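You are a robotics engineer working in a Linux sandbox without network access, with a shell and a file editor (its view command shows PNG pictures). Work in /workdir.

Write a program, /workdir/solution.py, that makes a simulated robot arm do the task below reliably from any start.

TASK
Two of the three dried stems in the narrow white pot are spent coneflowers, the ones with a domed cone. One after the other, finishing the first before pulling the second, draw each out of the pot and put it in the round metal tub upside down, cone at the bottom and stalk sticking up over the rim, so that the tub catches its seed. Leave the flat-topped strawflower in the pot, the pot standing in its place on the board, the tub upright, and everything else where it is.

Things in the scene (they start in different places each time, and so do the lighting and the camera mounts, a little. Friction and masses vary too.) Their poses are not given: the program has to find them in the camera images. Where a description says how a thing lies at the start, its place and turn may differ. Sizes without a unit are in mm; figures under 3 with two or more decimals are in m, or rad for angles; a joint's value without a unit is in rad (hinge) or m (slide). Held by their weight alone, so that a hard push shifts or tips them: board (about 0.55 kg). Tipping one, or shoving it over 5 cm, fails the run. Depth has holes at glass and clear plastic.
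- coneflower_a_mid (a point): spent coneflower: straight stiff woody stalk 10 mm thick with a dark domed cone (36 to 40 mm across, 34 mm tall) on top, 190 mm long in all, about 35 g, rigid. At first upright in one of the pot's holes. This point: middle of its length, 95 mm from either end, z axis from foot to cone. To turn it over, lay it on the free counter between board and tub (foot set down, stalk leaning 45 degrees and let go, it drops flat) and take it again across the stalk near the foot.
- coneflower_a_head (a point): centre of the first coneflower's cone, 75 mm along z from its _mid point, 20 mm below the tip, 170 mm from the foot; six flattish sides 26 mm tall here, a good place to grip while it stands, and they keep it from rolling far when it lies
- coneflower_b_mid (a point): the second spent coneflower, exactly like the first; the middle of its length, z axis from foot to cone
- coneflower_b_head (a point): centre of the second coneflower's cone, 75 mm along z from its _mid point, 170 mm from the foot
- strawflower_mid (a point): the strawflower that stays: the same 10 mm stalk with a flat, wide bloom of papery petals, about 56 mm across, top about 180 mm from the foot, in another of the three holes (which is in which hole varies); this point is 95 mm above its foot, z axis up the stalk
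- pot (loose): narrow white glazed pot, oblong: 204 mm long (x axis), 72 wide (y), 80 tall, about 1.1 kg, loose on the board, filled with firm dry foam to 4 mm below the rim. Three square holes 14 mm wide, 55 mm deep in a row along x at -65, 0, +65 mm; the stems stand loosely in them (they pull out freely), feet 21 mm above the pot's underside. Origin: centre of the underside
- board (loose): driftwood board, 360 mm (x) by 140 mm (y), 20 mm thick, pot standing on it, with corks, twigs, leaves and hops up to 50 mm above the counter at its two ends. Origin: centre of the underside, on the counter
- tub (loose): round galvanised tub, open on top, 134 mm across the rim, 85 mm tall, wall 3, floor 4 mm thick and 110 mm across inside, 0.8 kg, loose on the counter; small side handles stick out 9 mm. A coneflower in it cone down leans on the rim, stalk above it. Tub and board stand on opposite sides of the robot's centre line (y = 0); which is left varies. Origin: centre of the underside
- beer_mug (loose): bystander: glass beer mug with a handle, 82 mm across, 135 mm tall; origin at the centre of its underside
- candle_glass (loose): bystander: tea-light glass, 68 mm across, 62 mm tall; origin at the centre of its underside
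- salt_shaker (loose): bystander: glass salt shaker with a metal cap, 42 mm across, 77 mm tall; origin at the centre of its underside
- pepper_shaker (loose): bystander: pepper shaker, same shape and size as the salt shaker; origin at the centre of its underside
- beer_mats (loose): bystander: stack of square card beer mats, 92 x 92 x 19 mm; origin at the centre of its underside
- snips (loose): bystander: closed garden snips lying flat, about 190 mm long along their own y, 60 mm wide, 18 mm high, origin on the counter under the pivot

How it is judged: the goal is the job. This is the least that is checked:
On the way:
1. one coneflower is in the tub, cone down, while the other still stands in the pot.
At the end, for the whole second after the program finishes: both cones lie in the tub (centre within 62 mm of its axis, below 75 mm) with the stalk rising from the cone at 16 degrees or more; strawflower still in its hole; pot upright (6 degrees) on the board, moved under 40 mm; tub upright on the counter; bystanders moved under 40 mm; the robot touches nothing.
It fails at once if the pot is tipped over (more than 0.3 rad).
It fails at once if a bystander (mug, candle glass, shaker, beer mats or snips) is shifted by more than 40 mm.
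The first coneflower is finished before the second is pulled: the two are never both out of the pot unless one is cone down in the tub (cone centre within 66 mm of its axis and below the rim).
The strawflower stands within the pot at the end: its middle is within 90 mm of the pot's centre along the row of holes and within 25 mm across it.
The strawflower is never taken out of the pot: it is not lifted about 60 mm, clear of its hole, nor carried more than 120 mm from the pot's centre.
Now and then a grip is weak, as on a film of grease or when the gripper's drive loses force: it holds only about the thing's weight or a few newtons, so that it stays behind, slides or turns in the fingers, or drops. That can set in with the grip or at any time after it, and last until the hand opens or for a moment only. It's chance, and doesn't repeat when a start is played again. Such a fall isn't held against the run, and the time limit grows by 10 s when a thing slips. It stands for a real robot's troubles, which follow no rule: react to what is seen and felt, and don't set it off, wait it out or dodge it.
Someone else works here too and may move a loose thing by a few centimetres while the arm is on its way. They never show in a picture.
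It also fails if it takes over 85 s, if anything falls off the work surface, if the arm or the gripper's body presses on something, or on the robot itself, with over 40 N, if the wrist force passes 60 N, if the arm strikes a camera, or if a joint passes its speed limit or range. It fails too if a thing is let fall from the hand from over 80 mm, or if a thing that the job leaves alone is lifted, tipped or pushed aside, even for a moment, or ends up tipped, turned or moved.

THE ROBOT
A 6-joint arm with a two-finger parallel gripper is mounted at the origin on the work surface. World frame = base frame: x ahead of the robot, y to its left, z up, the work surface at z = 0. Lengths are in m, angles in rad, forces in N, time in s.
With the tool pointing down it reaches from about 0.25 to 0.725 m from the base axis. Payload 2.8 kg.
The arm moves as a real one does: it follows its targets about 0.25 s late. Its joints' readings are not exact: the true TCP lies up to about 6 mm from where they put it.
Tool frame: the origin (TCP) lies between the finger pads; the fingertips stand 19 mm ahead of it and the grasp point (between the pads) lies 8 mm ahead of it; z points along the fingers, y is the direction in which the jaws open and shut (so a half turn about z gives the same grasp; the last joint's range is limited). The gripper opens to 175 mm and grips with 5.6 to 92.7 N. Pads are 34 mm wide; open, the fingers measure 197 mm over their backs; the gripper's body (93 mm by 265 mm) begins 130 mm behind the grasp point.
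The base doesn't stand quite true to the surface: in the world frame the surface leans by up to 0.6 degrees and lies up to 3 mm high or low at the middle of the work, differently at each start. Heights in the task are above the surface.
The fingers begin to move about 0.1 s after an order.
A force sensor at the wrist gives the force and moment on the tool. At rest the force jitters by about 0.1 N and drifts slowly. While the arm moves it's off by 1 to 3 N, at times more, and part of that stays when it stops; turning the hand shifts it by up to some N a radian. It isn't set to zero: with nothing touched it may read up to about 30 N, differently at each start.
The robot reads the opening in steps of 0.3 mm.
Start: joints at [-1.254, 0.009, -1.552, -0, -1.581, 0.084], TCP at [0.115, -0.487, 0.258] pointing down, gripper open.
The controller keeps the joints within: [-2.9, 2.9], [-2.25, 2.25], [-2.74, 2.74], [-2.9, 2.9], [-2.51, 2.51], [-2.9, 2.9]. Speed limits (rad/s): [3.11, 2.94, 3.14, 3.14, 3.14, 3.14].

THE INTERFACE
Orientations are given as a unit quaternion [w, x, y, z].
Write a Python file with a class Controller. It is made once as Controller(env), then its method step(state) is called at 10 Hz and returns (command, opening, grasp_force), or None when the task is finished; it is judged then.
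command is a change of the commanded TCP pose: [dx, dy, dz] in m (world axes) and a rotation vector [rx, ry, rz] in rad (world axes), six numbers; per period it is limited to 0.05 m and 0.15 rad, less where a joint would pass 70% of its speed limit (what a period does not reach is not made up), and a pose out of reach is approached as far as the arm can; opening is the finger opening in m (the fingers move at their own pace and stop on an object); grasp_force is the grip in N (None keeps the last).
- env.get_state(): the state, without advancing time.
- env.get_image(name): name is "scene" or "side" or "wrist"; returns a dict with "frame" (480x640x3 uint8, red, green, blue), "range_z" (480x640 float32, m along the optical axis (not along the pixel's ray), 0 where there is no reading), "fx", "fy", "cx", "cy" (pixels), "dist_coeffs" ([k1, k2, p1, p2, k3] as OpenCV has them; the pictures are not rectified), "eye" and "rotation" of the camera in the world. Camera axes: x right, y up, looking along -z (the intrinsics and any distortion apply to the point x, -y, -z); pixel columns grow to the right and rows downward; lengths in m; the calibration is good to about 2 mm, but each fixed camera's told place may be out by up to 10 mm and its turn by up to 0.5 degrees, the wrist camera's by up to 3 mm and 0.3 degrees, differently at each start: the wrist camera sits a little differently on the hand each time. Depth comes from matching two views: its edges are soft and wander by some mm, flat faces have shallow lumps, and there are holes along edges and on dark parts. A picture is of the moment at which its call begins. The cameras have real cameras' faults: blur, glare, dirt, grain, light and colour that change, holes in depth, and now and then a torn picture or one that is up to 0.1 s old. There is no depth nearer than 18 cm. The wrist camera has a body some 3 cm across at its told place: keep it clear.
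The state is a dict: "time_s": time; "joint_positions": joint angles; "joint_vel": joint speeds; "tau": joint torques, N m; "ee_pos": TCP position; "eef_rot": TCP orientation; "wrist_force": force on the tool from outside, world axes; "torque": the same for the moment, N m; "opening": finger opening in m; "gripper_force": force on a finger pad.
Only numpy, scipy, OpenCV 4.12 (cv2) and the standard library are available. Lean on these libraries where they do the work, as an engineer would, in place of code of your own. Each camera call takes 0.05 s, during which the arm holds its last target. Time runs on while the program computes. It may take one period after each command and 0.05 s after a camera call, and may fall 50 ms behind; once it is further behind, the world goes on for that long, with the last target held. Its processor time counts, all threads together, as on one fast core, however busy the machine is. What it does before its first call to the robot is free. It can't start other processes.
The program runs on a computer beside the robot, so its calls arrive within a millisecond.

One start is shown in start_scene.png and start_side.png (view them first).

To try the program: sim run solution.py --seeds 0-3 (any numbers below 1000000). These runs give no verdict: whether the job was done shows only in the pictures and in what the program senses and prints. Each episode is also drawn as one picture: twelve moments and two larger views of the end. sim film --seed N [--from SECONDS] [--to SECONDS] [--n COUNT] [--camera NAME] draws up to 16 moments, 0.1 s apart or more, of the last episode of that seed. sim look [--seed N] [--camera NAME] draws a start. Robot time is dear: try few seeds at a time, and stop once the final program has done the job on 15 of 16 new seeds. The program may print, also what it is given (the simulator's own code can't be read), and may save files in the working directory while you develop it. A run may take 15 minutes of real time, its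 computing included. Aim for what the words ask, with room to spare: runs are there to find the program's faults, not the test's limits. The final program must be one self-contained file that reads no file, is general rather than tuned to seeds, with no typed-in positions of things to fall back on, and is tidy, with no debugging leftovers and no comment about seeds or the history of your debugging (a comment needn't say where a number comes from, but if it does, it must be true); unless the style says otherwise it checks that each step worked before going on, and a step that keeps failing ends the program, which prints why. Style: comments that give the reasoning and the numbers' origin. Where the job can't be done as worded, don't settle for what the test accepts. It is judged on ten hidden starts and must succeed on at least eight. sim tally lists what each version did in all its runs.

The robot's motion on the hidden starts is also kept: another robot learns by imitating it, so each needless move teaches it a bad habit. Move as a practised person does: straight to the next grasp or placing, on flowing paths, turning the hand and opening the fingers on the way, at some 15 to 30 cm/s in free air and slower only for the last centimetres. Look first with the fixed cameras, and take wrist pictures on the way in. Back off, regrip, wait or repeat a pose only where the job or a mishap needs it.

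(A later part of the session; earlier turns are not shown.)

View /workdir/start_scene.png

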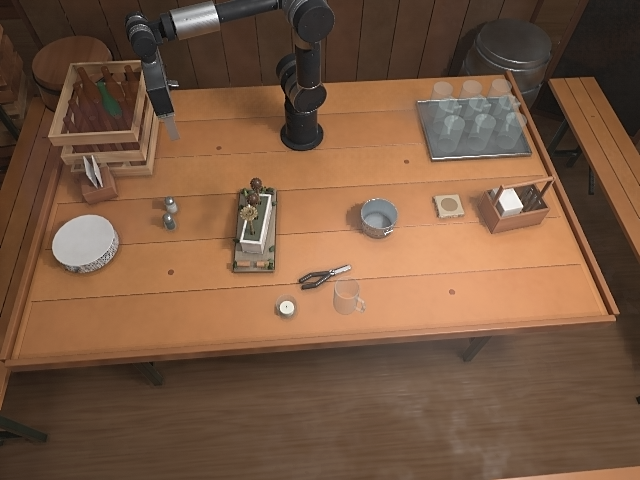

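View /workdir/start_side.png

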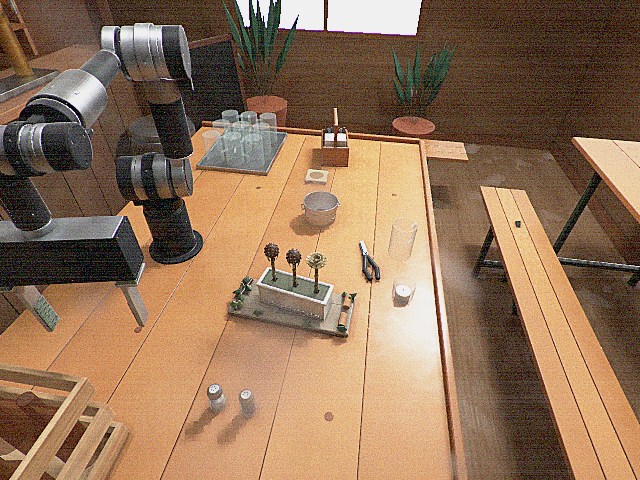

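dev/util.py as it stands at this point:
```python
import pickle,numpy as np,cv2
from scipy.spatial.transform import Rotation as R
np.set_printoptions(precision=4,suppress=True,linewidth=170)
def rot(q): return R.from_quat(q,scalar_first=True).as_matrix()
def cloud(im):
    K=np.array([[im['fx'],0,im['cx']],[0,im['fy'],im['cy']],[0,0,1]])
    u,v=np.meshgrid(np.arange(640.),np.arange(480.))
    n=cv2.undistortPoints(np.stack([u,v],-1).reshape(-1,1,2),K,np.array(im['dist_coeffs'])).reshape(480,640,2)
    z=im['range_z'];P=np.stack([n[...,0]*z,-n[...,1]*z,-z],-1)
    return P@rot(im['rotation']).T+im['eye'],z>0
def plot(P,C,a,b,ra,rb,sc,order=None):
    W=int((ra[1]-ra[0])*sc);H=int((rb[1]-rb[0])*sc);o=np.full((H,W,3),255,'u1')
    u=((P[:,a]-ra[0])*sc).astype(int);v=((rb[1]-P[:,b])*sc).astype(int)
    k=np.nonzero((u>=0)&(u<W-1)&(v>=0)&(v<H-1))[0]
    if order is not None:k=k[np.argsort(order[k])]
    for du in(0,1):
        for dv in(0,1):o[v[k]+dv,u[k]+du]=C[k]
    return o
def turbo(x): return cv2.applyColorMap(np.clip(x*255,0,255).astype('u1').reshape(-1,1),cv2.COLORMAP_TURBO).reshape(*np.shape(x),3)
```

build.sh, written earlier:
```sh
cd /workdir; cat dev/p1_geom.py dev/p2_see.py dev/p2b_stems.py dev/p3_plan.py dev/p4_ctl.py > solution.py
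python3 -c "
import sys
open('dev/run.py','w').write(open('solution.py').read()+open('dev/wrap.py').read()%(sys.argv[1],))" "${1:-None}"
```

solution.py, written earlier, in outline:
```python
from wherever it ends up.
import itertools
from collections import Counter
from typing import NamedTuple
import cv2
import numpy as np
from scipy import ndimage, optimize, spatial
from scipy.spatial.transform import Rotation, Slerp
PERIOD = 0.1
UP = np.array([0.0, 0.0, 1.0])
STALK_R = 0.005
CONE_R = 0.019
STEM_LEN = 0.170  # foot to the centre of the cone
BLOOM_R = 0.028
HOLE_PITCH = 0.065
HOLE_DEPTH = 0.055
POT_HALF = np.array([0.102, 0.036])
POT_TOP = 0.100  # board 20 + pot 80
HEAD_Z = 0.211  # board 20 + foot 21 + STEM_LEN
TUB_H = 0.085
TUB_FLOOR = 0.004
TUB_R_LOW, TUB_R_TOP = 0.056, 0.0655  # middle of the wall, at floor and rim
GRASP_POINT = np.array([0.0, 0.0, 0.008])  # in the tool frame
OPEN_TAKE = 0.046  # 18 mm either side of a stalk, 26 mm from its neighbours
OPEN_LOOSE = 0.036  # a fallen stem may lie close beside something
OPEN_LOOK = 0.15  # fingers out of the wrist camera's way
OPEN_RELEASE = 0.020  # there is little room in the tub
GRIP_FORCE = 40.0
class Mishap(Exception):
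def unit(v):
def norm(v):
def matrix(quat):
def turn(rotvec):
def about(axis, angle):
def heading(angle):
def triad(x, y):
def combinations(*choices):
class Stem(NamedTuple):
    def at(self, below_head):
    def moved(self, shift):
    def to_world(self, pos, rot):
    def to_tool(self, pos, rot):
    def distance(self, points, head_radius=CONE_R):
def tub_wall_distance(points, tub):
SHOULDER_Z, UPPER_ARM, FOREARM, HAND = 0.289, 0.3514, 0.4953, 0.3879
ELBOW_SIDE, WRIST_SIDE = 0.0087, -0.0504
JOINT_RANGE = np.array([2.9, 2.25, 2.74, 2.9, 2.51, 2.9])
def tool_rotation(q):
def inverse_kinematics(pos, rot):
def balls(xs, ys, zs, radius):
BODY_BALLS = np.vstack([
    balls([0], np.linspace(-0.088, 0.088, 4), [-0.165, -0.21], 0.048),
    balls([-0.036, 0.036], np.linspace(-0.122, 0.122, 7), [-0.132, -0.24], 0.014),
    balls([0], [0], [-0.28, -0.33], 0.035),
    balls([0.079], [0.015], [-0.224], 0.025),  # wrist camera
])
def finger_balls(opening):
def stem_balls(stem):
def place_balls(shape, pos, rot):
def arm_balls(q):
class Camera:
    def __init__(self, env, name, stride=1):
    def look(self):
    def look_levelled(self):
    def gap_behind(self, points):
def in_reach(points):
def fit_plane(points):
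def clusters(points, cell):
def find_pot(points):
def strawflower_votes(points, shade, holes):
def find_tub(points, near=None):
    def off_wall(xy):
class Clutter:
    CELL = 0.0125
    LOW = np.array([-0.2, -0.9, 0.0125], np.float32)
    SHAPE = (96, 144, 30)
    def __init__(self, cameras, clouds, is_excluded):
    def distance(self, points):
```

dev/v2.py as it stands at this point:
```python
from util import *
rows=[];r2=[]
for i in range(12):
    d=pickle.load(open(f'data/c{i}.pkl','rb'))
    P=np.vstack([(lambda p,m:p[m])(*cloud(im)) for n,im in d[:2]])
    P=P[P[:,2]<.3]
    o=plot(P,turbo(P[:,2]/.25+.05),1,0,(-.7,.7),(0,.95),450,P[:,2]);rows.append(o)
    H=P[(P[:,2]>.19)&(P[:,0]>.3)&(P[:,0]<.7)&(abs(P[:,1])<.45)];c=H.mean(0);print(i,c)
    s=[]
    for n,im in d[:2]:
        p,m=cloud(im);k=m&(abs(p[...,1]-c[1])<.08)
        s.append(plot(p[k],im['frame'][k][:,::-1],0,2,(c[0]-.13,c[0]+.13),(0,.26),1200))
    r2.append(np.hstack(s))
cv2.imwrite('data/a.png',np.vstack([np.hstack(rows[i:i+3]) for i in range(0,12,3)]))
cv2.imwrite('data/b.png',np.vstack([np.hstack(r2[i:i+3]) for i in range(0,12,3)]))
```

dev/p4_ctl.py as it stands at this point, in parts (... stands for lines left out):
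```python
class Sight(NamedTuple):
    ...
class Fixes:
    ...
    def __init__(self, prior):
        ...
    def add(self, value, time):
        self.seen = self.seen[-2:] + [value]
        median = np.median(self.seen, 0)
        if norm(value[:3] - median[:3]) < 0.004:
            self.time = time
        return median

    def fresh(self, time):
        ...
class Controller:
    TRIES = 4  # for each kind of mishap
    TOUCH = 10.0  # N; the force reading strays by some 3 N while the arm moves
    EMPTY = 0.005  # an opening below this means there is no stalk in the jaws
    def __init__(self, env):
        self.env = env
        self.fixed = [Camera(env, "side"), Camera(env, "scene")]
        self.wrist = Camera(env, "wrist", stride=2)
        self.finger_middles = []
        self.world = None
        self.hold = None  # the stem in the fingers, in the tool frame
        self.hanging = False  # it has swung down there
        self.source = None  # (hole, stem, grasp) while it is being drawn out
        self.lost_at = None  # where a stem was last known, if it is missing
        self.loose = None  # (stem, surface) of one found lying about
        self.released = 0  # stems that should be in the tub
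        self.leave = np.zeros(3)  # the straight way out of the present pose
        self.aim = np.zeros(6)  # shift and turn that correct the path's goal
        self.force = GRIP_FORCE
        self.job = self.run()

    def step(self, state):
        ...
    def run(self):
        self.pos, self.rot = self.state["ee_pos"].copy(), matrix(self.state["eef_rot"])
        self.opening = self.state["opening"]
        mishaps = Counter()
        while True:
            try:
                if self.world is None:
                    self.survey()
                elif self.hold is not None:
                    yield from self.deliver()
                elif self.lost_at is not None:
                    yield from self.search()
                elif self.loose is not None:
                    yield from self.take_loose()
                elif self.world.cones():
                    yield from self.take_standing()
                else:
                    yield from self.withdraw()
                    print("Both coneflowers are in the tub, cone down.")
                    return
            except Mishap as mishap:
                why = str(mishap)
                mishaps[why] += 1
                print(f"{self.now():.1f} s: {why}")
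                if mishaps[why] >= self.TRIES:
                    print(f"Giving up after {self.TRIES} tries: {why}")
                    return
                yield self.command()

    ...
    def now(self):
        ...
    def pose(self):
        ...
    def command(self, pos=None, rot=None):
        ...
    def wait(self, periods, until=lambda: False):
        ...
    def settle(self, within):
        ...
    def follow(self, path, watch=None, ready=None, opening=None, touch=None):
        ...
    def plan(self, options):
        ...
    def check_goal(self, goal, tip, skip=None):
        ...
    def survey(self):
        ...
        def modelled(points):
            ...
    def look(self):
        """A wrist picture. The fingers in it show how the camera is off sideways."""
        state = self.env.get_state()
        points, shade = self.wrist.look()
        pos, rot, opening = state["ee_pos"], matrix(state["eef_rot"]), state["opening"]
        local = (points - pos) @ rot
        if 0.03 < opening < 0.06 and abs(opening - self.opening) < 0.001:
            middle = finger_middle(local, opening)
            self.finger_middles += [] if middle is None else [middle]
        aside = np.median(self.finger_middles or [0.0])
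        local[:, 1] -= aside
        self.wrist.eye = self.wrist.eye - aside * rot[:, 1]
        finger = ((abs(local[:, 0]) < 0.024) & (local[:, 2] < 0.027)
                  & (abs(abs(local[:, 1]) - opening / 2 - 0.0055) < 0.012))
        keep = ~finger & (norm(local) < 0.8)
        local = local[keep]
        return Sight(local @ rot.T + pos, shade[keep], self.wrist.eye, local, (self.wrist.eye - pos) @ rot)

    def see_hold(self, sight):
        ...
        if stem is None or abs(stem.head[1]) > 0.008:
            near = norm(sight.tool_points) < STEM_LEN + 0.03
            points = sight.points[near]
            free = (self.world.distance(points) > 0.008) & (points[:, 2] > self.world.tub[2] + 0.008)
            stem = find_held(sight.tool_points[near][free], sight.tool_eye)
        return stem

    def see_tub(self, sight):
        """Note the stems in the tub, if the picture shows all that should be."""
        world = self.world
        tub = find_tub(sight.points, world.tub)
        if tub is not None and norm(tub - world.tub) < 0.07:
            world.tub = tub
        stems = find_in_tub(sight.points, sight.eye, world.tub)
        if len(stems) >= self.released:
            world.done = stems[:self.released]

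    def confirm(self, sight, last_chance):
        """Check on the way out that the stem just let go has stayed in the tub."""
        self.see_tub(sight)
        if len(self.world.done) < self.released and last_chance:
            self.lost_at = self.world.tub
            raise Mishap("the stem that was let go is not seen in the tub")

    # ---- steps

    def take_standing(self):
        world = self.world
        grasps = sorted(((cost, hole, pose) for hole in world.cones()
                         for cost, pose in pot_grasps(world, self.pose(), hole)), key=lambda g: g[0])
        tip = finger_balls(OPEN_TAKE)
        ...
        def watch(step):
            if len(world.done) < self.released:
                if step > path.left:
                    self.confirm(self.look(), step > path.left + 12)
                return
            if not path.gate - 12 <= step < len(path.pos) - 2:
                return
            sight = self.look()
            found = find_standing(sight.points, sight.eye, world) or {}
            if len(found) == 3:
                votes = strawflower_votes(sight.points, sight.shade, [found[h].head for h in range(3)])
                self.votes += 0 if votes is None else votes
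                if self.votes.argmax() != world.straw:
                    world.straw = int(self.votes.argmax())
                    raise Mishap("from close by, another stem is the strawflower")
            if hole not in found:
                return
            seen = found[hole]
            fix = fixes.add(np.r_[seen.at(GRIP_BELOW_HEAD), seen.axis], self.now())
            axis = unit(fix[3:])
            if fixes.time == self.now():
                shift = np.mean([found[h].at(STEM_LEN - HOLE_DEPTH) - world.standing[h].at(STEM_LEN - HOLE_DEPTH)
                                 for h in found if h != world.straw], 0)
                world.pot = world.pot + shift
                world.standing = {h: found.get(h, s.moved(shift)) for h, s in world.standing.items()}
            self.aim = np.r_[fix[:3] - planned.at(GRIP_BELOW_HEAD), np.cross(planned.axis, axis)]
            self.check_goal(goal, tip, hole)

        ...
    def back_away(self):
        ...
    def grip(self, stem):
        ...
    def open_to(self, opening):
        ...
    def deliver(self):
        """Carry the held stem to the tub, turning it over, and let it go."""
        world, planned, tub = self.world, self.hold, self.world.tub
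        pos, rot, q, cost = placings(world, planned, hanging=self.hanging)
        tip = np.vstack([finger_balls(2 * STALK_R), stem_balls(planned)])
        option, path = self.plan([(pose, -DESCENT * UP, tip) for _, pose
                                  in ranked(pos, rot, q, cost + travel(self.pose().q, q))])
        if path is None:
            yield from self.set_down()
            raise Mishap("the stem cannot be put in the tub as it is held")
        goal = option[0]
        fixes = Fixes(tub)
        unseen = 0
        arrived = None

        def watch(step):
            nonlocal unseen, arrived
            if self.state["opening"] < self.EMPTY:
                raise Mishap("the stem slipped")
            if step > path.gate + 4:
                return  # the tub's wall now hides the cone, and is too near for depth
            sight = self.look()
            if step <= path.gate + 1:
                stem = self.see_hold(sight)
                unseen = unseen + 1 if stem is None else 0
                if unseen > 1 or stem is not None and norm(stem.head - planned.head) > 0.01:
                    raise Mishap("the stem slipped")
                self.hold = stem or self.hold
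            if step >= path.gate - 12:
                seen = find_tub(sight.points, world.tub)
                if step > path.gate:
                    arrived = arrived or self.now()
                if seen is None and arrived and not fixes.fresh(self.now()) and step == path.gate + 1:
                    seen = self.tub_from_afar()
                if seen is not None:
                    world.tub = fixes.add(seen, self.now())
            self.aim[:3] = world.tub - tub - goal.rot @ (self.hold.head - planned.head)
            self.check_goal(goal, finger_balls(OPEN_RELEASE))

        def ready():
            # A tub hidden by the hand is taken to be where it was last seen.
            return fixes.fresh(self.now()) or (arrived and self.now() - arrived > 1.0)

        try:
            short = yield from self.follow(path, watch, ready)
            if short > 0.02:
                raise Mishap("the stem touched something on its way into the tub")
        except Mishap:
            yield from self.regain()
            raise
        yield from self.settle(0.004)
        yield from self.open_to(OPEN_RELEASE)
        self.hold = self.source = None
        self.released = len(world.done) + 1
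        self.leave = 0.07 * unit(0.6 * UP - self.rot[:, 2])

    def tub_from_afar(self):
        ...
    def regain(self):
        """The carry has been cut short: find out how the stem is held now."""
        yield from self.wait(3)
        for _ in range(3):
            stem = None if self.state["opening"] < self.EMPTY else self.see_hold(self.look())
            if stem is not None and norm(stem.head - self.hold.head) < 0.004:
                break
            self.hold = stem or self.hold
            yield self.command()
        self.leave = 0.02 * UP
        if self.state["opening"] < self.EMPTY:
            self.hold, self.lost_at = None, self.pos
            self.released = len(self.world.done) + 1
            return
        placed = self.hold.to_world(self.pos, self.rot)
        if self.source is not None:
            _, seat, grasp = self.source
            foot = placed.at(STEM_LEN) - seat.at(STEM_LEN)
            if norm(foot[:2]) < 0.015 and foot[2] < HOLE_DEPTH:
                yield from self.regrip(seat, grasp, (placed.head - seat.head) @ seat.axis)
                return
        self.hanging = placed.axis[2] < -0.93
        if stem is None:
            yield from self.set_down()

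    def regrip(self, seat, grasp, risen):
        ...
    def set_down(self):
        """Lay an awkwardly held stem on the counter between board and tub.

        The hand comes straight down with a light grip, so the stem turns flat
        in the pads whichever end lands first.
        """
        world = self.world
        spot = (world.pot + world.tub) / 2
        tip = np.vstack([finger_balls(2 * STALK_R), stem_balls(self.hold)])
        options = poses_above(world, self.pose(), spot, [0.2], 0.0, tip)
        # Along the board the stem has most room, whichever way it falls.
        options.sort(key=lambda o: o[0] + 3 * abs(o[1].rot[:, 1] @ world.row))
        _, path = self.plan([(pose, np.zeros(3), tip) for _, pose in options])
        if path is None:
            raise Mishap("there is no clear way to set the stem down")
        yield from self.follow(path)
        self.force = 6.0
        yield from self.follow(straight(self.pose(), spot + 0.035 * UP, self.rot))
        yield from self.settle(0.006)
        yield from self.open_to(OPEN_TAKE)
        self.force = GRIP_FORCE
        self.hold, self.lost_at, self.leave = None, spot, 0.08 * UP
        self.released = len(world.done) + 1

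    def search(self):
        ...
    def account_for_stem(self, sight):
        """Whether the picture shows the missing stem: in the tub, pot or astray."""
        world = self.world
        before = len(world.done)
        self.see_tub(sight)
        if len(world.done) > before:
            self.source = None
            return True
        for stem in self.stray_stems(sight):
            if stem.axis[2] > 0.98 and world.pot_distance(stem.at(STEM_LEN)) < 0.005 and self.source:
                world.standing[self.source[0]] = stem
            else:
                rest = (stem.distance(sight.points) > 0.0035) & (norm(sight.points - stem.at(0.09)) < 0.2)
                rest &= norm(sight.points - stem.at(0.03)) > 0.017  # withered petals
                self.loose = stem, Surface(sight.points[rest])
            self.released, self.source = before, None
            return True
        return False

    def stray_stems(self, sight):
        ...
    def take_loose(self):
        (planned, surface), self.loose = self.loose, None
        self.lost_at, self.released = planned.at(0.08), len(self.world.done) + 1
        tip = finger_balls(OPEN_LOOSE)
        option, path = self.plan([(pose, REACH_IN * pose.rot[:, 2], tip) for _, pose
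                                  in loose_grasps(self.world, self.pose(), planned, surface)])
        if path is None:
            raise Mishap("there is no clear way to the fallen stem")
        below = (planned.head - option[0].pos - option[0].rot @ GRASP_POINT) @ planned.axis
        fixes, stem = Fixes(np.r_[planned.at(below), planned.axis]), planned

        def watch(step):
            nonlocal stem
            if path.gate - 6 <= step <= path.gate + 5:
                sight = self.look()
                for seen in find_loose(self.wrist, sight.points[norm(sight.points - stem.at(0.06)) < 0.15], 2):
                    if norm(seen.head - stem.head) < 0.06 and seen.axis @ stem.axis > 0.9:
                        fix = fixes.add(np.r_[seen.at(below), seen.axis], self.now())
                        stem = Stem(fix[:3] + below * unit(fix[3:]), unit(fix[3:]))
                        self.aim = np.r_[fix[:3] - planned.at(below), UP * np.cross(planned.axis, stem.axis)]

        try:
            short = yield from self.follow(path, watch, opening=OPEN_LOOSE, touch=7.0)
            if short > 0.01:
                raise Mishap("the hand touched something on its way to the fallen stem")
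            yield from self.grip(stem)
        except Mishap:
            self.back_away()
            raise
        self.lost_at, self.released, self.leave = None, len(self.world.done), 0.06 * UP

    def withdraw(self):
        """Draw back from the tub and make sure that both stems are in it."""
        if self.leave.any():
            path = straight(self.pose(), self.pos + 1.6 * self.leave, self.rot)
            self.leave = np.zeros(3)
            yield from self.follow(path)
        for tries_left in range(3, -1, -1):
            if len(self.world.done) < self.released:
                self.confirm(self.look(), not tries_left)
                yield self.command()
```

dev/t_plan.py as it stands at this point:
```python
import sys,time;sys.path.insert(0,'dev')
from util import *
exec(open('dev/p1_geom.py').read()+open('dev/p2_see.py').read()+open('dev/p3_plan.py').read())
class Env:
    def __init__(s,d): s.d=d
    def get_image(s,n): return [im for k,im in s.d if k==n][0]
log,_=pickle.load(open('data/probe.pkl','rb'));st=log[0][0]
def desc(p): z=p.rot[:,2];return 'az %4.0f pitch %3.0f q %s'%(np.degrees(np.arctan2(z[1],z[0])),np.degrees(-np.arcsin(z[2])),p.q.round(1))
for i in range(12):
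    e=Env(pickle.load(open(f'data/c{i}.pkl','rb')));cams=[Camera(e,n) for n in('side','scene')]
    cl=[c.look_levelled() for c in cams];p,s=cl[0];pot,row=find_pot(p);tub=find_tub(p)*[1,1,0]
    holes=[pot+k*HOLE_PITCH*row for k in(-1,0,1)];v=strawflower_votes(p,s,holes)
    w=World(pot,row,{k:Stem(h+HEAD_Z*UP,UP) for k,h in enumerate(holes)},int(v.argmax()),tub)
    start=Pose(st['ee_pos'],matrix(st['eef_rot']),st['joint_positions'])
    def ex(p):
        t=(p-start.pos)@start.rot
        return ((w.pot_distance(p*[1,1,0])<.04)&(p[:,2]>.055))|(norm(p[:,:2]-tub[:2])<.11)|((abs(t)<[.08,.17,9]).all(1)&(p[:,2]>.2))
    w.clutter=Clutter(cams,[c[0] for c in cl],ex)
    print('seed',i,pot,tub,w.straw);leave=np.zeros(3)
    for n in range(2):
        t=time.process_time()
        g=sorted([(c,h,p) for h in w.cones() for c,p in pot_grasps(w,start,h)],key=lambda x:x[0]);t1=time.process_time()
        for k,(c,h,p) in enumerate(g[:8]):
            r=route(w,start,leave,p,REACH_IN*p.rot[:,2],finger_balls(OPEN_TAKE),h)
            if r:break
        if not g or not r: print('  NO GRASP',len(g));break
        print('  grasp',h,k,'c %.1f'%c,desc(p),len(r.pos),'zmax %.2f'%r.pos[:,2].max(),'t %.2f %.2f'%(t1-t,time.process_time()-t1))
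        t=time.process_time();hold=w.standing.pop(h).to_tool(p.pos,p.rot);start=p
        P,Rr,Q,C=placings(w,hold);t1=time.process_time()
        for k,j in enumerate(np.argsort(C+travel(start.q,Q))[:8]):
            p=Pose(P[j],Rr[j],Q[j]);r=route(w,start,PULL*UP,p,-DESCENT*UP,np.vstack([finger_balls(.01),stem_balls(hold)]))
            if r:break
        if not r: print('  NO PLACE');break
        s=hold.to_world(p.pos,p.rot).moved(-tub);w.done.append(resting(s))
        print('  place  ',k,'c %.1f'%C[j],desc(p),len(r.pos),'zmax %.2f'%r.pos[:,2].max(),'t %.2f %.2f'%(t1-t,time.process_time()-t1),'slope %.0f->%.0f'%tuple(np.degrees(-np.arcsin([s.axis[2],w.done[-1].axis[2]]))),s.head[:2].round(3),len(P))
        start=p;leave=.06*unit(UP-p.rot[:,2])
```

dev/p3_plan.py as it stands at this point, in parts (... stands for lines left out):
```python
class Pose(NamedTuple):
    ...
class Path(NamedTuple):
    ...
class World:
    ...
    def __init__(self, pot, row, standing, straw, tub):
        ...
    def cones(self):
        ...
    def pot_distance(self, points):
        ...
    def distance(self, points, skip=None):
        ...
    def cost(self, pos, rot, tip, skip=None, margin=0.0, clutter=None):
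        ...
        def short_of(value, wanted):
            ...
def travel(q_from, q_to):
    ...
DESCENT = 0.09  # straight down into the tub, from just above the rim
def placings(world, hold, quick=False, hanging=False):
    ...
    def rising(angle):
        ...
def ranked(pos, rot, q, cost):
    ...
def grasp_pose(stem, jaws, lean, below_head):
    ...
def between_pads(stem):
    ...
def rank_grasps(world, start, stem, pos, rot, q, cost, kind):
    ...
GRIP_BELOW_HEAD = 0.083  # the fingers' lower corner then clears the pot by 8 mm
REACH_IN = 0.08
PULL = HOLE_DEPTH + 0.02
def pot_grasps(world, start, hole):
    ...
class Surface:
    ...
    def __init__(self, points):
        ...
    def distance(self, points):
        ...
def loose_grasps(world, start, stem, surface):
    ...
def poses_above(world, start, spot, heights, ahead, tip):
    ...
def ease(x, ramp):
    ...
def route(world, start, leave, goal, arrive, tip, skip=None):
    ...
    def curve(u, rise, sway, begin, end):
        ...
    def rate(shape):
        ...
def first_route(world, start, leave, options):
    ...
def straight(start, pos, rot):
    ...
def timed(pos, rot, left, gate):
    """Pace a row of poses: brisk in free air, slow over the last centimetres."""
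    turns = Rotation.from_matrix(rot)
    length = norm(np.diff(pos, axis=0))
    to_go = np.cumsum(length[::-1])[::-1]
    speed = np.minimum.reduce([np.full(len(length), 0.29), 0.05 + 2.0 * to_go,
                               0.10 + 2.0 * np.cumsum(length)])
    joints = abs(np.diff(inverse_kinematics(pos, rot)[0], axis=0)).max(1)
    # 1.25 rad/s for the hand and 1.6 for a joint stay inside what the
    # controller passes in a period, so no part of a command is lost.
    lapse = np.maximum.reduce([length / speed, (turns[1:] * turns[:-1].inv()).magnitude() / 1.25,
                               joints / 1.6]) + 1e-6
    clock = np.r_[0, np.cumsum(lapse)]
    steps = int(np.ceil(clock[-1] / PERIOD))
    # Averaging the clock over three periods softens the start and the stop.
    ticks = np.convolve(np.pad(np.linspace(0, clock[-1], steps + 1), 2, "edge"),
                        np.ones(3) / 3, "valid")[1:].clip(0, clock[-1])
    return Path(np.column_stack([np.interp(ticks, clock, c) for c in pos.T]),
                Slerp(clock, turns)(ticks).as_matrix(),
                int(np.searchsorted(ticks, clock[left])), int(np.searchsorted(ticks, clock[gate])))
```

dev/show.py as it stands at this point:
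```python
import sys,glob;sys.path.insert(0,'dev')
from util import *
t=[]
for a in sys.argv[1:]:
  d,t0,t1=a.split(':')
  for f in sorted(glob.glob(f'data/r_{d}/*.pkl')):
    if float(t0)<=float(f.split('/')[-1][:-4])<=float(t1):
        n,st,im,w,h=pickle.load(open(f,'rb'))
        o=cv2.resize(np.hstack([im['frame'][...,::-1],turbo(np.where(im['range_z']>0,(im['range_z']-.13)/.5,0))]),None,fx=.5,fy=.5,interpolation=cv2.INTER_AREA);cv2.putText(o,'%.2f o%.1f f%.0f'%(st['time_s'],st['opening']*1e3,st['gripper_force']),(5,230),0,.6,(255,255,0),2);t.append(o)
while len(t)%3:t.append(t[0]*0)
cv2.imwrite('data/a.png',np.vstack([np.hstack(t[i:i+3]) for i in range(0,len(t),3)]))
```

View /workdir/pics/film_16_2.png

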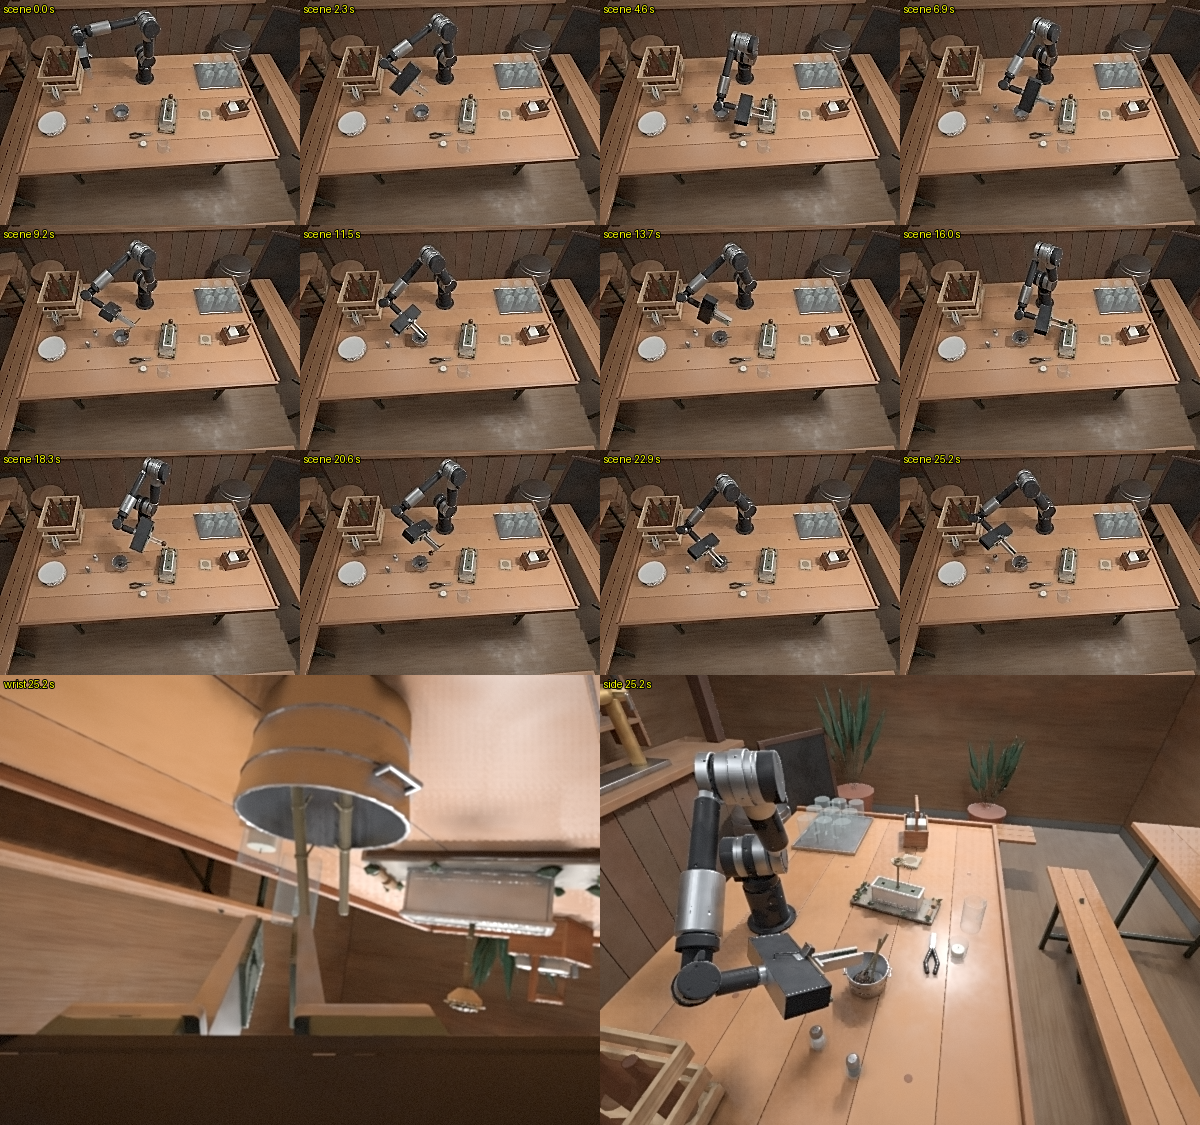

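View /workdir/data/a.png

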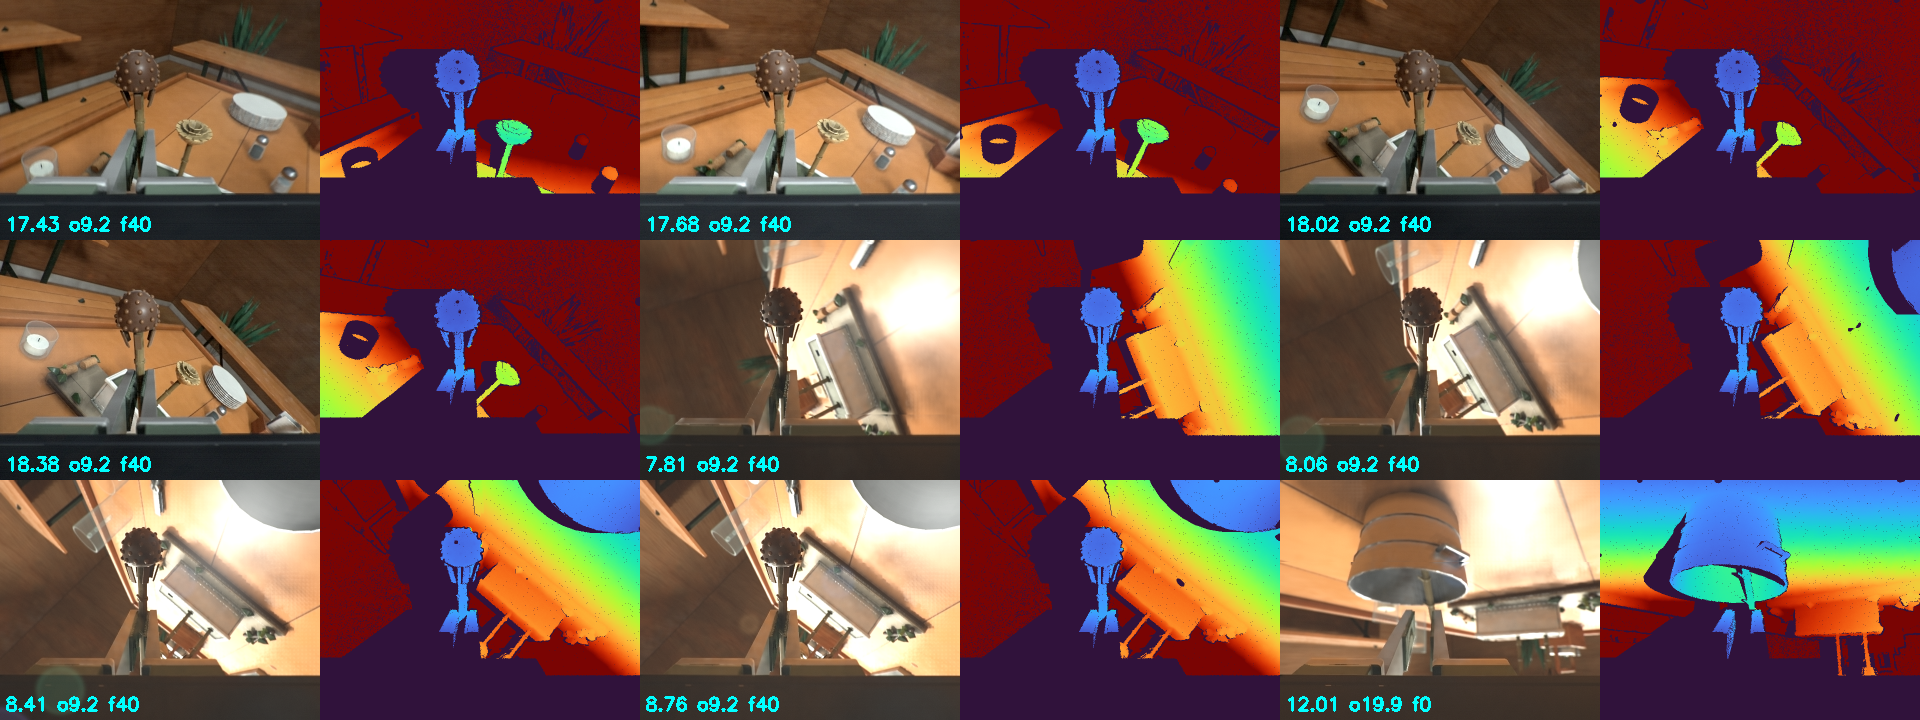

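```bash
cd /workdir; cat > dev/vel.py <<'E'
import sys;sys.path.insert(0,'dev')
from util import *
rows=[]
for d in sys.argv[1:]:
    L=pickle.load(open(f'data/r_{d}/log','rb'))
    t=np.array([s['time_s'] for s,_,_ in L]);P=np.array([s['ee_pos'] for s,_,_ in L]);F=np.array([s['wrist_force'] for s,_,_ in L]);JV=np.array([s['joint_vel'] for s,_,_ in L])
    v=np.linalg.norm(np.diff(P,axis=0),axis=1)/np.diff(t);o=np.full((300,1800,3),255,'u1');sx=1800/t[-1]
    for g in(.1,.2,.3):cv2.line(o,(0,int(290-g*700)),(1800,int(290-g*700)),(200,200,200))
    for g in range(int(t[-1])+1):cv2.putText(o,str(g),(int(g*sx),12),0,.4,(0,0,0))
    for y,tt,c in((v*700,t[1:],(0,0,255)),(P[:,2]*700,t,(255,0,0)),(np.linalg.norm(JV,axis=1)*100,t,(0,160,0))):
        cv2.polylines(o,[np.c_[tt*sx,290-y].astype('i4')],False,c)
    rows.append(o);dt=np.diff(t);print(d,[(round(a,1),round(b,2)) for a,b in zip(t.tolist(),dt.tolist()) if b>.16])
cv2.imwrite('data/b.png',np.vstack(rows))
E
python3 dev/vel.py 0.6702 0.6475
cat > dev/t_time.py <<'E'
import sys,time,glob;sys.path.insert(0,'dev')
from util import *
from solution import *
import cProfile
class Env:
    def get_image(s,n): return s.im
    def get_state(s): return s.st
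e=Env();c=Controller(e);c.opening=0
def go():
  for f in sorted(glob.glob('data/r_0.6702/*.pkl'))[20:40]:
    n,e.st,e.im,w,h=pickle.load(open(f,'rb'));c.look()
cProfile.run('go()',sort='tottime')
E
PYTHONPATH=. python3 dev/t_time.py | head -20
```

View /workdir/data/b.png

```text
0.6702 [(0.0, 0.53), (10.0, 0.85)]
0.6475 [(0.0, 0.41)]
Traceback (most recent call last):
  File "/workdir/dev/t_time.py", line 2, in <module>
    from util import *
  File "/workdir/dev/util.py", line 1, in <module>
    import pickle,numpy as np,cv2
ModuleNotFoundError: No module named 'cv2'
```

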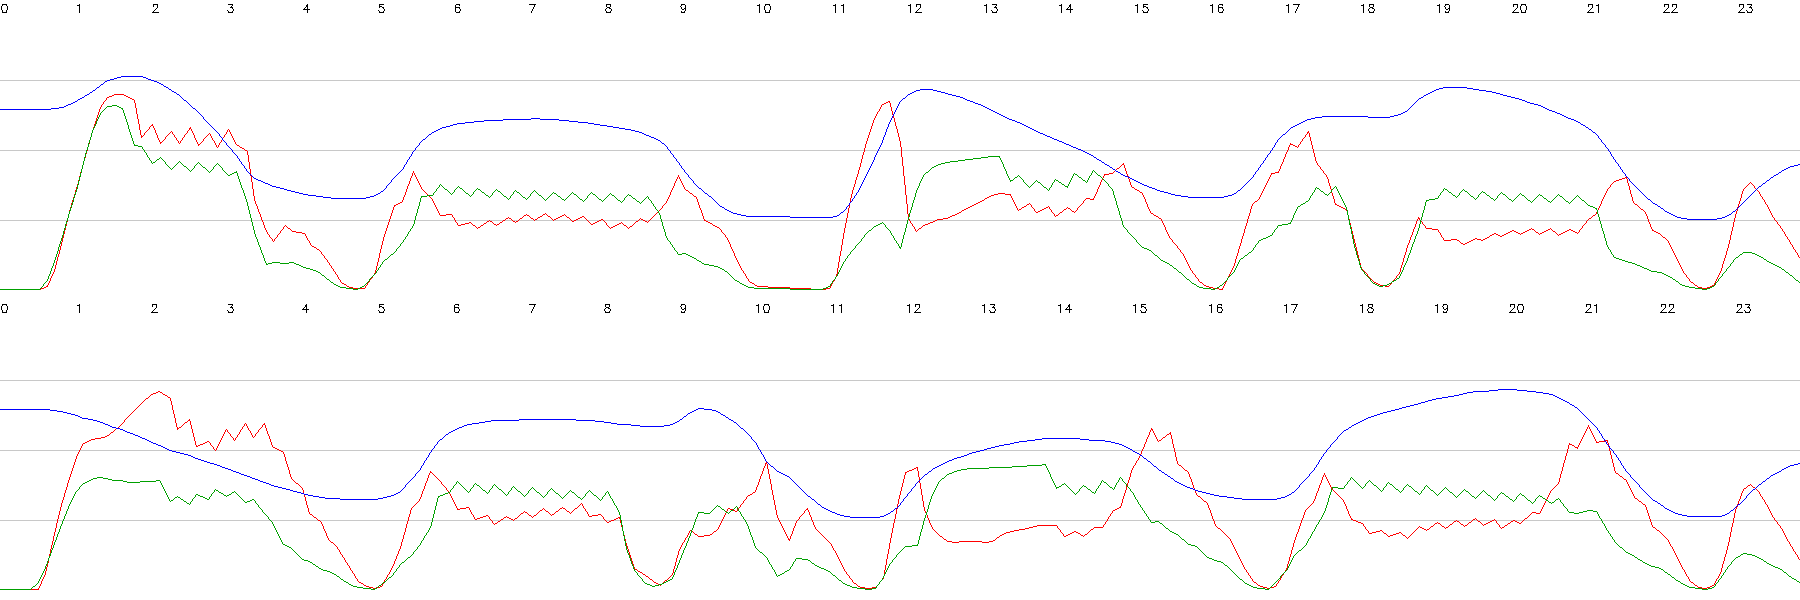

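```bash
cd /workdir; python3 - <<'E'
import re
s=open('dev/p4_ctl.py').read()
def rep(a,b,n=1):
    global s
    assert s.count(a)>=1,a
    s=s.replace(a,b)
rep('''        state = self.env.get_state()
        points, shade = self.wrist.look()
        pos, rot, opening = state["ee_pos"], matrix(state["eef_rot"]), state["opening"]
''','''        points, shade = self.wrist.look()
        # A picture may be a little old, so the hand's pose is taken from it.
        rot = self.wrist.rot @ self.mount[1].T
        pos, opening = self.wrist.eye - rot @ self.mount[0], self.state["opening"]
''')
rep('''        mishaps = Counter()
''','''        self.wrist.look()
        self.mount = (self.wrist.eye - self.pos) @ self.rot, self.rot.T @ self.wrist.rot
        mishaps = Counter()
''')
rep("self.released = 0  # stems that should be in the tub","self.unconfirmed = False  # the last of world.done has yet to be seen")
a=s.index('    def see_tub');b=s.index('    # ---- steps')
s=s[:a]+'''    def see_in_tub(self, sight, count):
        """Whether count stems show in the tub; if so, note how they lie."""
        world = self.world
        tub = find_tub(sight.points, world.tub)
        if tub is not None and norm(tub - world.tub) < 0.07:
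            world.tub = tub
        stems = find_in_tub(sight.points, sight.eye, world.tub)
        if len(stems) >= count:
            world.done = stems[:count]
        return len(stems) >= count

    def confirm(self, last_chance):
        """Check on the way out that the stem just let go has stayed in the tub."""
        self.unconfirmed = not self.see_in_tub(self.look(), len(self.world.done))
        if self.unconfirmed and last_chance:
            self.world.done.pop()
            self.unconfirmed, self.lost_at = False, self.world.tub
            raise Mishap("the stem that was let go is not seen in the tub")

'''+s[b:]
rep('''            if len(world.done) < self.released:
                if step > path.left:
                    self.confirm(self.look(), step > path.left + 12)
''','''            if self.unconfirmed:
                if step > path.left + 1:
                    self.confirm(last_chance=step > path.left + 12)
''')
rep('''        self.hold = self.source = None
        self.released = len(world.done) + 1
''','''        world.done.append(self.hold.to_world(self.pos, self.rot).moved(-world.tub))
        self.hold, self.source, self.unconfirmed = None, None, True
''')
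rep('''            self.released = len(self.world.done) + 1
''','')
rep('''        self.released = len(world.done) + 1
''','')
rep('''        before = len(world.done)
        self.see_tub(sight)
        if len(world.done) > before:
''','''        if self.see_in_tub(sight, len(world.done) + 1):
''')
rep("self.released, self.source = before, None","self.source = None")
rep("self.lost_at, self.released = planned.at(0.08), len(self.world.done) + 1","self.lost_at = planned.at(0.08)")
rep("self.lost_at, self.released, self.leave = None, len(self.world.done), 0.06 * UP","self.lost_at, self.leave = None, 0.06 * UP")
rep('''            if len(self.world.done) < self.released:
                self.confirm(self.look(), not tries_left)
''','''            if self.unconfirmed:
                self.confirm(last_chance=not tries_left)
''')
rep('''        if norm(value[:3] - median[:3]) < 0.004:
            self.time = time
''','''        self.time = time if norm(value[:3] - median[:3]) < 0.004 else -np.inf
''')
open('dev/p4_ctl.py','w').write(s)
s=open('dev/p3_plan.py').read()
rep("magnitude() / 1.25","magnitude() / 1.38");rep("# 1.25 rad/s for the hand and 1.6 for","# 1.38 rad/s for the hand and 1.7 for");rep("joints / 1.6]","joints / 1.7]")
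open('dev/p3_plan.py','w').write(s)
E
bash dev/build.sh
cat > dev/t_stale.py <<'E'
import sys,glob;sys.path.insert(0,'dev')
from util import *
for d in('0.6702','0.6475'):
  for f in sorted(glob.glob(f'data/r_{d}/*.pkl'))[2:]:
    n,st,im,w,h=pickle.load(open(f,'rb'));m=(im['eye']-st['ee_pos'])@rot(st['eef_rot'])
    if abs(m-[.079,.013,-.224]).max()>.005:print(f,m)
E
python3 dev/t_stale.py
cat > dev/t_plan.py <<'E'
import sys,time;sys.path.insert(0,'dev');sys.path.insert(0,'.')
from util import *
import solution as S
from solution import *
class Env:
    def __init__(s,d): s.d=d
    def get_image(s,n): return [im for k,im in s.d if k==n][0]
log,_=pickle.load(open('data/probe.pkl','rb'));st=log[0][0]
def desc(p): z=p.rot[:,2];return 'az %4.0f pitch %3.0f q %s'%(np.degrees(np.arctan2(z[1],z[0])),np.degrees(-np.arcsin(z[2])),p.q.round(1))
calls=[0];_r=S.route
def rr(*a,**k): calls[0]+=1;return _r(*a,**k)
S.route=rr
def rest(stem):
    head = np.r_[stem.head[:2], .023];out = unit(-stem.axis * [1, 1, 0]);along = head @ out
    run = np.sqrt(TUB_R_TOP ** 2 - norm(head[:2]) ** 2 + along ** 2) - along
    return Stem(head, -unit(out * (run - 0.002) + UP * (TUB_H + 0.006 - head[2])))
def trial(c,verbose):
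    w=c.world;c.pos,c.rot=st['ee_pos'],matrix(st['eef_rot']);c.leave=np.zeros(3);res=[]
    for n in range(2):
        t=time.process_time();calls[0]=0
        g=sorted([(k,h,p) for h in w.cones() for k,p in pot_grasps(w,c.pose(),h)],key=lambda x:x[0])
        o,r=c.plan([(p,REACH_IN*p.rot[:,2],finger_balls(OPEN_TAKE),h) for _,h,p in g])
        if r is None: return res+['NOGRASP %d'%len(g)]
        p,h=o[0],o[3];ln=lambda r:norm(np.diff(r.pos,axis=0)).sum()
        res.append((calls[0],round(time.process_time()-t,2),len(r.pos),round(float(ln(r)/norm(r.pos[-1]-r.pos[0])),1)))
        if verbose:print('  grasp',h,desc(p),'zmax %.2f'%r.pos[:,2].max(),res[-1])
        if w.done:w.done=[rest(w.done[0])]
        t=time.process_time();calls[0]=0;hold=w.standing.pop(h).to_tool(p.pos,p.rot);c.pos,c.rot=p[:2];c.leave=PULL*UP
        P,Rr,Q,C=placings(w,hold);tip=np.vstack([finger_balls(.01),stem_balls(hold)]);rk=ranked(P,Rr,Q,C+travel(p.q,Q))
        o,r=c.plan([(x,-DESCENT*UP,tip) for _,x in rk])
        if r is None: return res+['NOPLACE %d'%len(rk)]
        p=o[0];s=hold.to_world(p.pos,p.rot).moved(-w.tub);w.done.append(s)
        res.append((calls[0],round(time.process_time()-t,2),len(r.pos),round(float(ln(r)/norm(r.pos[-1]-r.pos[0])),1)))
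        if verbose:print('  place  ',desc(p),'zmax %.2f'%r.pos[:,2].max(),res[-1],'slope %.0f'%np.degrees(-np.arcsin(s.axis[2])),s.head[:2].round(3))
        c.pos,c.rot=p[:2];c.leave=.07*unit(.6*UP-p.rot[:,2])
    return res
if __name__=='__main__':
  for i in range(12):
    c=Controller(Env(pickle.load(open(f'data/c{i}.pkl','rb'))));c.pos,c.rot=st['ee_pos'],matrix(st['eef_rot']);c.survey()
    print('seed',i,c.world.pot,c.world.tub,c.world.straw);r=trial(c,True)
    if isinstance(r[-1],str):print('   ',r[-1])
E
export OMP_NUM_THREADS=1 OPENBLAS_NUM_THREADS=1; python3 dev/t_plan.py
```

```text
data/r_0.6702/017.68.pkl [ 0.0801  0.0229 -0.2154]
data/r_0.6475/008.06.pkl [ 0.0786  0.0073 -0.2173]
seed 0 [0.4245 0.2194 0.    ] [ 0.424  -0.2194 -0.    ] 2
  grasp 1 az   84 pitch  10 q [-0.4  0.4 -2.   1.2 -1.6 -2.5] zmax 0.26 (1, 0.07, 36, 1.0)
  place   az   60 pitch  28 q [-1.1  0.5 -1.7  0.9 -1.7  0.8] zmax 0.24 (2, 0.23, 39, 1.5) slope 52 [-0.028 -0.013]
  grasp 0 az   74 pitch  10 q [-0.5  0.2 -2.4  1.3 -1.6 -2.6] zmax 0.21 (1, 0.05, 40, 1.3)
  place   az   70 pitch  32 q [-0.9  0.6 -1.5  0.8 -1.7  0.8] zmax 0.24 (1, 0.05, 38, 1.4) slope 48 [ 0.011 -0.029]
seed 1 [ 0.5516 -0.1854  0.    ] [ 0.4464  0.1735 -0.    ] 1
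  grasp 0 az  -80 pitch  15 q [ 0.4  0.4 -2.1 -1.2 -1.5  2.6] zmax 0.31 (1, 0.07, 31, 1.3)
  place   az  -60 pitch  23 q [ 1.1  0.5 -1.9 -0.9 -1.6 -0.6] zmax 0.24 (1, 0.03, 38, 1.5) slope 52 [-0.028  0.013]
  grasp 2 az  -70 pitch  25 q [ 0.3  0.4 -2.  -1.3 -1.3  2.3] zmax 0.25 (6, 0.8, 39, 1.6)
  place   az  -70 pitch  17 q [ 1.   0.8 -1.6 -0.9 -1.8 -0.6] zmax 0.24 (1, 0.05, 40, 1.5) slope 48 [0.011 0.029]
seed 2 [0.4846 0.1795 0.    ] [ 0.4471 -0.2201 -0.    ] 1
  grasp 2 az   77 pitch  10 q [-0.4  0.6 -1.8  1.3 -1.6 -2.4] zmax 0.26 (1, 0.04, 37, 1.0)
  place   az   60 pitch  28 q [-1.   0.5 -1.7  0.9 -1.7  0.8] zmax 0.24 (2, 0.2, 38, 1.5) slope 52 [-0.028 -0.013]
  grasp 0 az   67 pitch  10 q [-0.5  0.2 -2.3  1.4 -1.5 -2.5] zmax 0.26 (1, 0.07, 38, 1.5)
  place   az   53 pitch  30 q [-1.   0.5 -1.7  0.9 -1.5  0.7] zmax 0.28 (1, 0.07, 41, 1.5) slope 48 [ 0.011 -0.029]
seed 3 [ 0.3888 -0.3481  0.    ] [ 0.5433  0.2656 -0.    ] 2
  grasp 1 az  -99 pitch  15 q [ 0.1  0.4 -2.2 -1.2 -1.5  2.6] zmax 0.26 (1, 0.09, 28, 1.6)
  place   az   80 pitch  23 q [-0.1  0.4 -1.9  1.3 -1.3  0.9] zmax 0.24 (1, 0.07, 38, 1.3) slope 52 [-0.022 -0.022]
  grasp 0 az -109 pitch  10 q [ 0.1  0.5 -2.1 -1.1 -1.6  2.7] zmax 0.17 (1, 0.05, 40, 1.0)
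  place   az   73 pitch  30 q [-0.   0.3 -1.9  1.3 -1.1  0.9] zmax 0.24 (1, 0.05, 42, 1.3) slope 48 [ 0.02  -0.024]
seed 4 [0.4813 0.3396 0.    ] [ 0.4828 -0.187  -0.    ] 0
  grasp 2 az   78 pitch  10 q [-0.1  0.5 -1.9  1.5 -1.4 -2.4] zmax 0.26 (1, 0.07, 41, 1.0)
  place   az -100 pitch  28 q [ 0.3  0.5 -1.8 -0.9 -1.5 -0.7] zmax 0.24 (2, 0.28, 37, 1.5) slope 52 [0.022 0.022]
  grasp 1 az   78 pitch  15 q [-0.1  0.3 -2.1  1.5 -1.3 -2.4] zmax 0.18 (1, 0.04, 35, 1.1)
  place   az   20 pitch  33 q [-0.9 -0.1 -2.3  1.2 -1.   1.1] zmax 0.24 (1, 0.04, 41, 1.4) slope 42 [-0.031 -0.003]
seed 5 [ 0.5441 -0.2345  0.    ] [ 0.4468  0.3162 -0.    ] 2
  grasp 0 az  -97 pitch  15 q [ 0.3  0.6 -1.9 -1.1 -1.6  2.5] zmax 0.31 (1, 0.05, 31, 1.4)
  place   az  100 pitch  23 q [-0.   0.5 -1.8  1.1 -1.5  0.9] zmax 0.24 (2, 0.16, 37, 1.5) slope 52 [ 0.022 -0.022]
  grasp 1 az  -97 pitch  20 q [ 0.3  0.6 -1.7 -1.1 -1.6  2.4] zmax 0.18 (1, 0.05, 34, 1.1)
  place   az  -20 pitch  28 q [ 1.3  0.3 -2.2 -1.2 -1.2 -0.7] zmax 0.24 (1, 0.04, 43, 1.3) slope 42 [-0.031  0.003]
seed 6 [0.4302 0.2422 0.    ] [ 0.5532 -0.1599 -0.    ] 1
  grasp 2 az   80 pitch  15 q [-0.3  0.4 -2.   1.3 -1.5 -2.4] zmax 0.26 (1, 0.04, 37, 1.0)
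  place   az   40 pitch  23 q [-0.9  0.4 -1.9  1.3 -1.3  0.9] zmax 0.24 (1, 0.02, 39, 1.5) slope 52 [-0.031 -0.002]
  grasp 0 az   80 pitch  10 q [-0.4  0.2 -2.3  1.3 -1.5 -2.6] zmax 0.17 (1, 0.03, 39, 1.3)
  place   az   50 pitch  32 q [-0.8  0.5 -1.7  1.  -1.4  1. ] zmax 0.24 (1, 0.04, 39, 1.4) slope 48 [ 0.    -0.031]
seed 7 [ 0.5988 -0.2186  0.    ] [ 0.5336  0.3377 -0.    ] 2
  grasp 0 az   58 pitch  20 q [-1.   0.7 -1.4  1.1 -1.7 -2.2] zmax 0.26 (1, 0.05, 34, 1.0)
  place   az   90 pitch  18 q [-0.   0.6 -1.8  1.3 -1.4  0.9] zmax 0.28 (1, 0.03, 42, 1.4) slope 52 [-0.018 -0.025]
  grasp 1 az   58 pitch  15 q [-0.9  0.9 -1.2  1.2 -1.7 -2.2] zmax 0.26 (1, 0.05, 37, 1.4)
  place   az  100 pitch  27 q [ 0.1  0.6 -1.5  1.1 -1.4  1. ] zmax 0.24 (1, 0.05, 37, 1.3) slope 48 [ 0.024 -0.02 ]
seed 8 [0.4573 0.2577 0.    ] [ 0.4268 -0.2322 -0.    ] 1
  grasp 0 az   95 pitch  10 q [-0.3  0.5 -2.   1.2 -1.7 -2.5] zmax 0.26 (1, 0.05, 37, 1.0)
  place   az -100 pitch  28 q [ 0.2  0.3 -2.1 -1.  -1.5 -0.7] zmax 0.24 (3, 0.34, 42, 1.6) slope 52 [-0.013  0.028]
  grasp 2 az   85 pitch  10 q [-0.2  0.6 -1.8  1.3 -1.6 -2.4] zmax 0.17 (1, 0.06, 36, 1.1)
    NOPLACE 141
seed 9 [ 0.5364 -0.2105  0.    ] [ 0.4692  0.3075 -0.    ] 1
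  grasp 0 az  -89 pitch  15 q [ 0.4  0.5 -2.  -1.1 -1.6  2.5] zmax 0.31 (1, 0.08, 31, 1.4)
  place   az   90 pitch  23 q [-0.   0.4 -1.9  1.2 -1.3  0.9] zmax 0.24 (2, 0.17, 37, 1.5) slope 52 [ 0.018 -0.025]
  grasp 2 az  -79 pitch  15 q [ 0.3  0.6 -1.8 -1.3 -1.4  2.4] zmax 0.17 (1, 0.04, 35, 1.1)
  place   az  -20 pitch  33 q [ 1.2  0.2 -2.2 -1.2 -1.1 -0.9] zmax 0.24 (1, 0.03, 41, 1.4) slope 42 [-0.031  0.003]
seed 10 [0.5692 0.2468 0.    ] [ 0.5923 -0.3829 -0.    ] 0
  grasp 1 az   80 pitch  10 q [-0.3  0.6 -1.7  1.4 -1.5 -2.3] zmax 0.26 (1, 0.03, 39, 1.0)
  place   az  -90 pitch  28 q [-0.1  0.6 -1.7 -1.2 -1.2 -0.9] zmax 0.24 (3, 0.3, 41, 1.3) slope 52 [0.018 0.025]
  grasp 2 az   60 pitch  10 q [-0.3  0.5 -1.9  1.6 -1.3 -2.4] zmax 0.17 (1, 0.04, 35, 1.1)
  place   az   20 pitch  38 q [-0.9  0.5 -1.6  1.  -1.1  1.3] zmax 0.24 (1, 0.05, 40, 1.3) slope 42 [-0.031 -0.003]
seed 11 [0.4756 0.1652 0.    ] [ 0.4115 -0.344  -0.    ] 0
  grasp 2 az   81 pitch  10 q [-0.4  0.6 -1.7  1.3 -1.6 -2.4] zmax 0.26 (1, 0.06, 36, 1.0)
  place   az  -90 pitch  28 q [-0.   0.2 -2.2 -1.3 -1.2 -0.8] zmax 0.24 (5, 0.45, 42, 1.5) slope 52 [0.018 0.025]
  grasp 1 az   81 pitch  10 q [-0.5  0.5 -1.9  1.2 -1.6 -2.4] zmax 0.17 (1, 0.04, 36, 1.1)
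  place   az  -10 pitch  32 q [-1.2 -0.2 -2.4  1.3 -0.8  1.2] zmax 0.24 (1, 0.04, 44, 1.4) slope 48 [-0.028  0.013]
```

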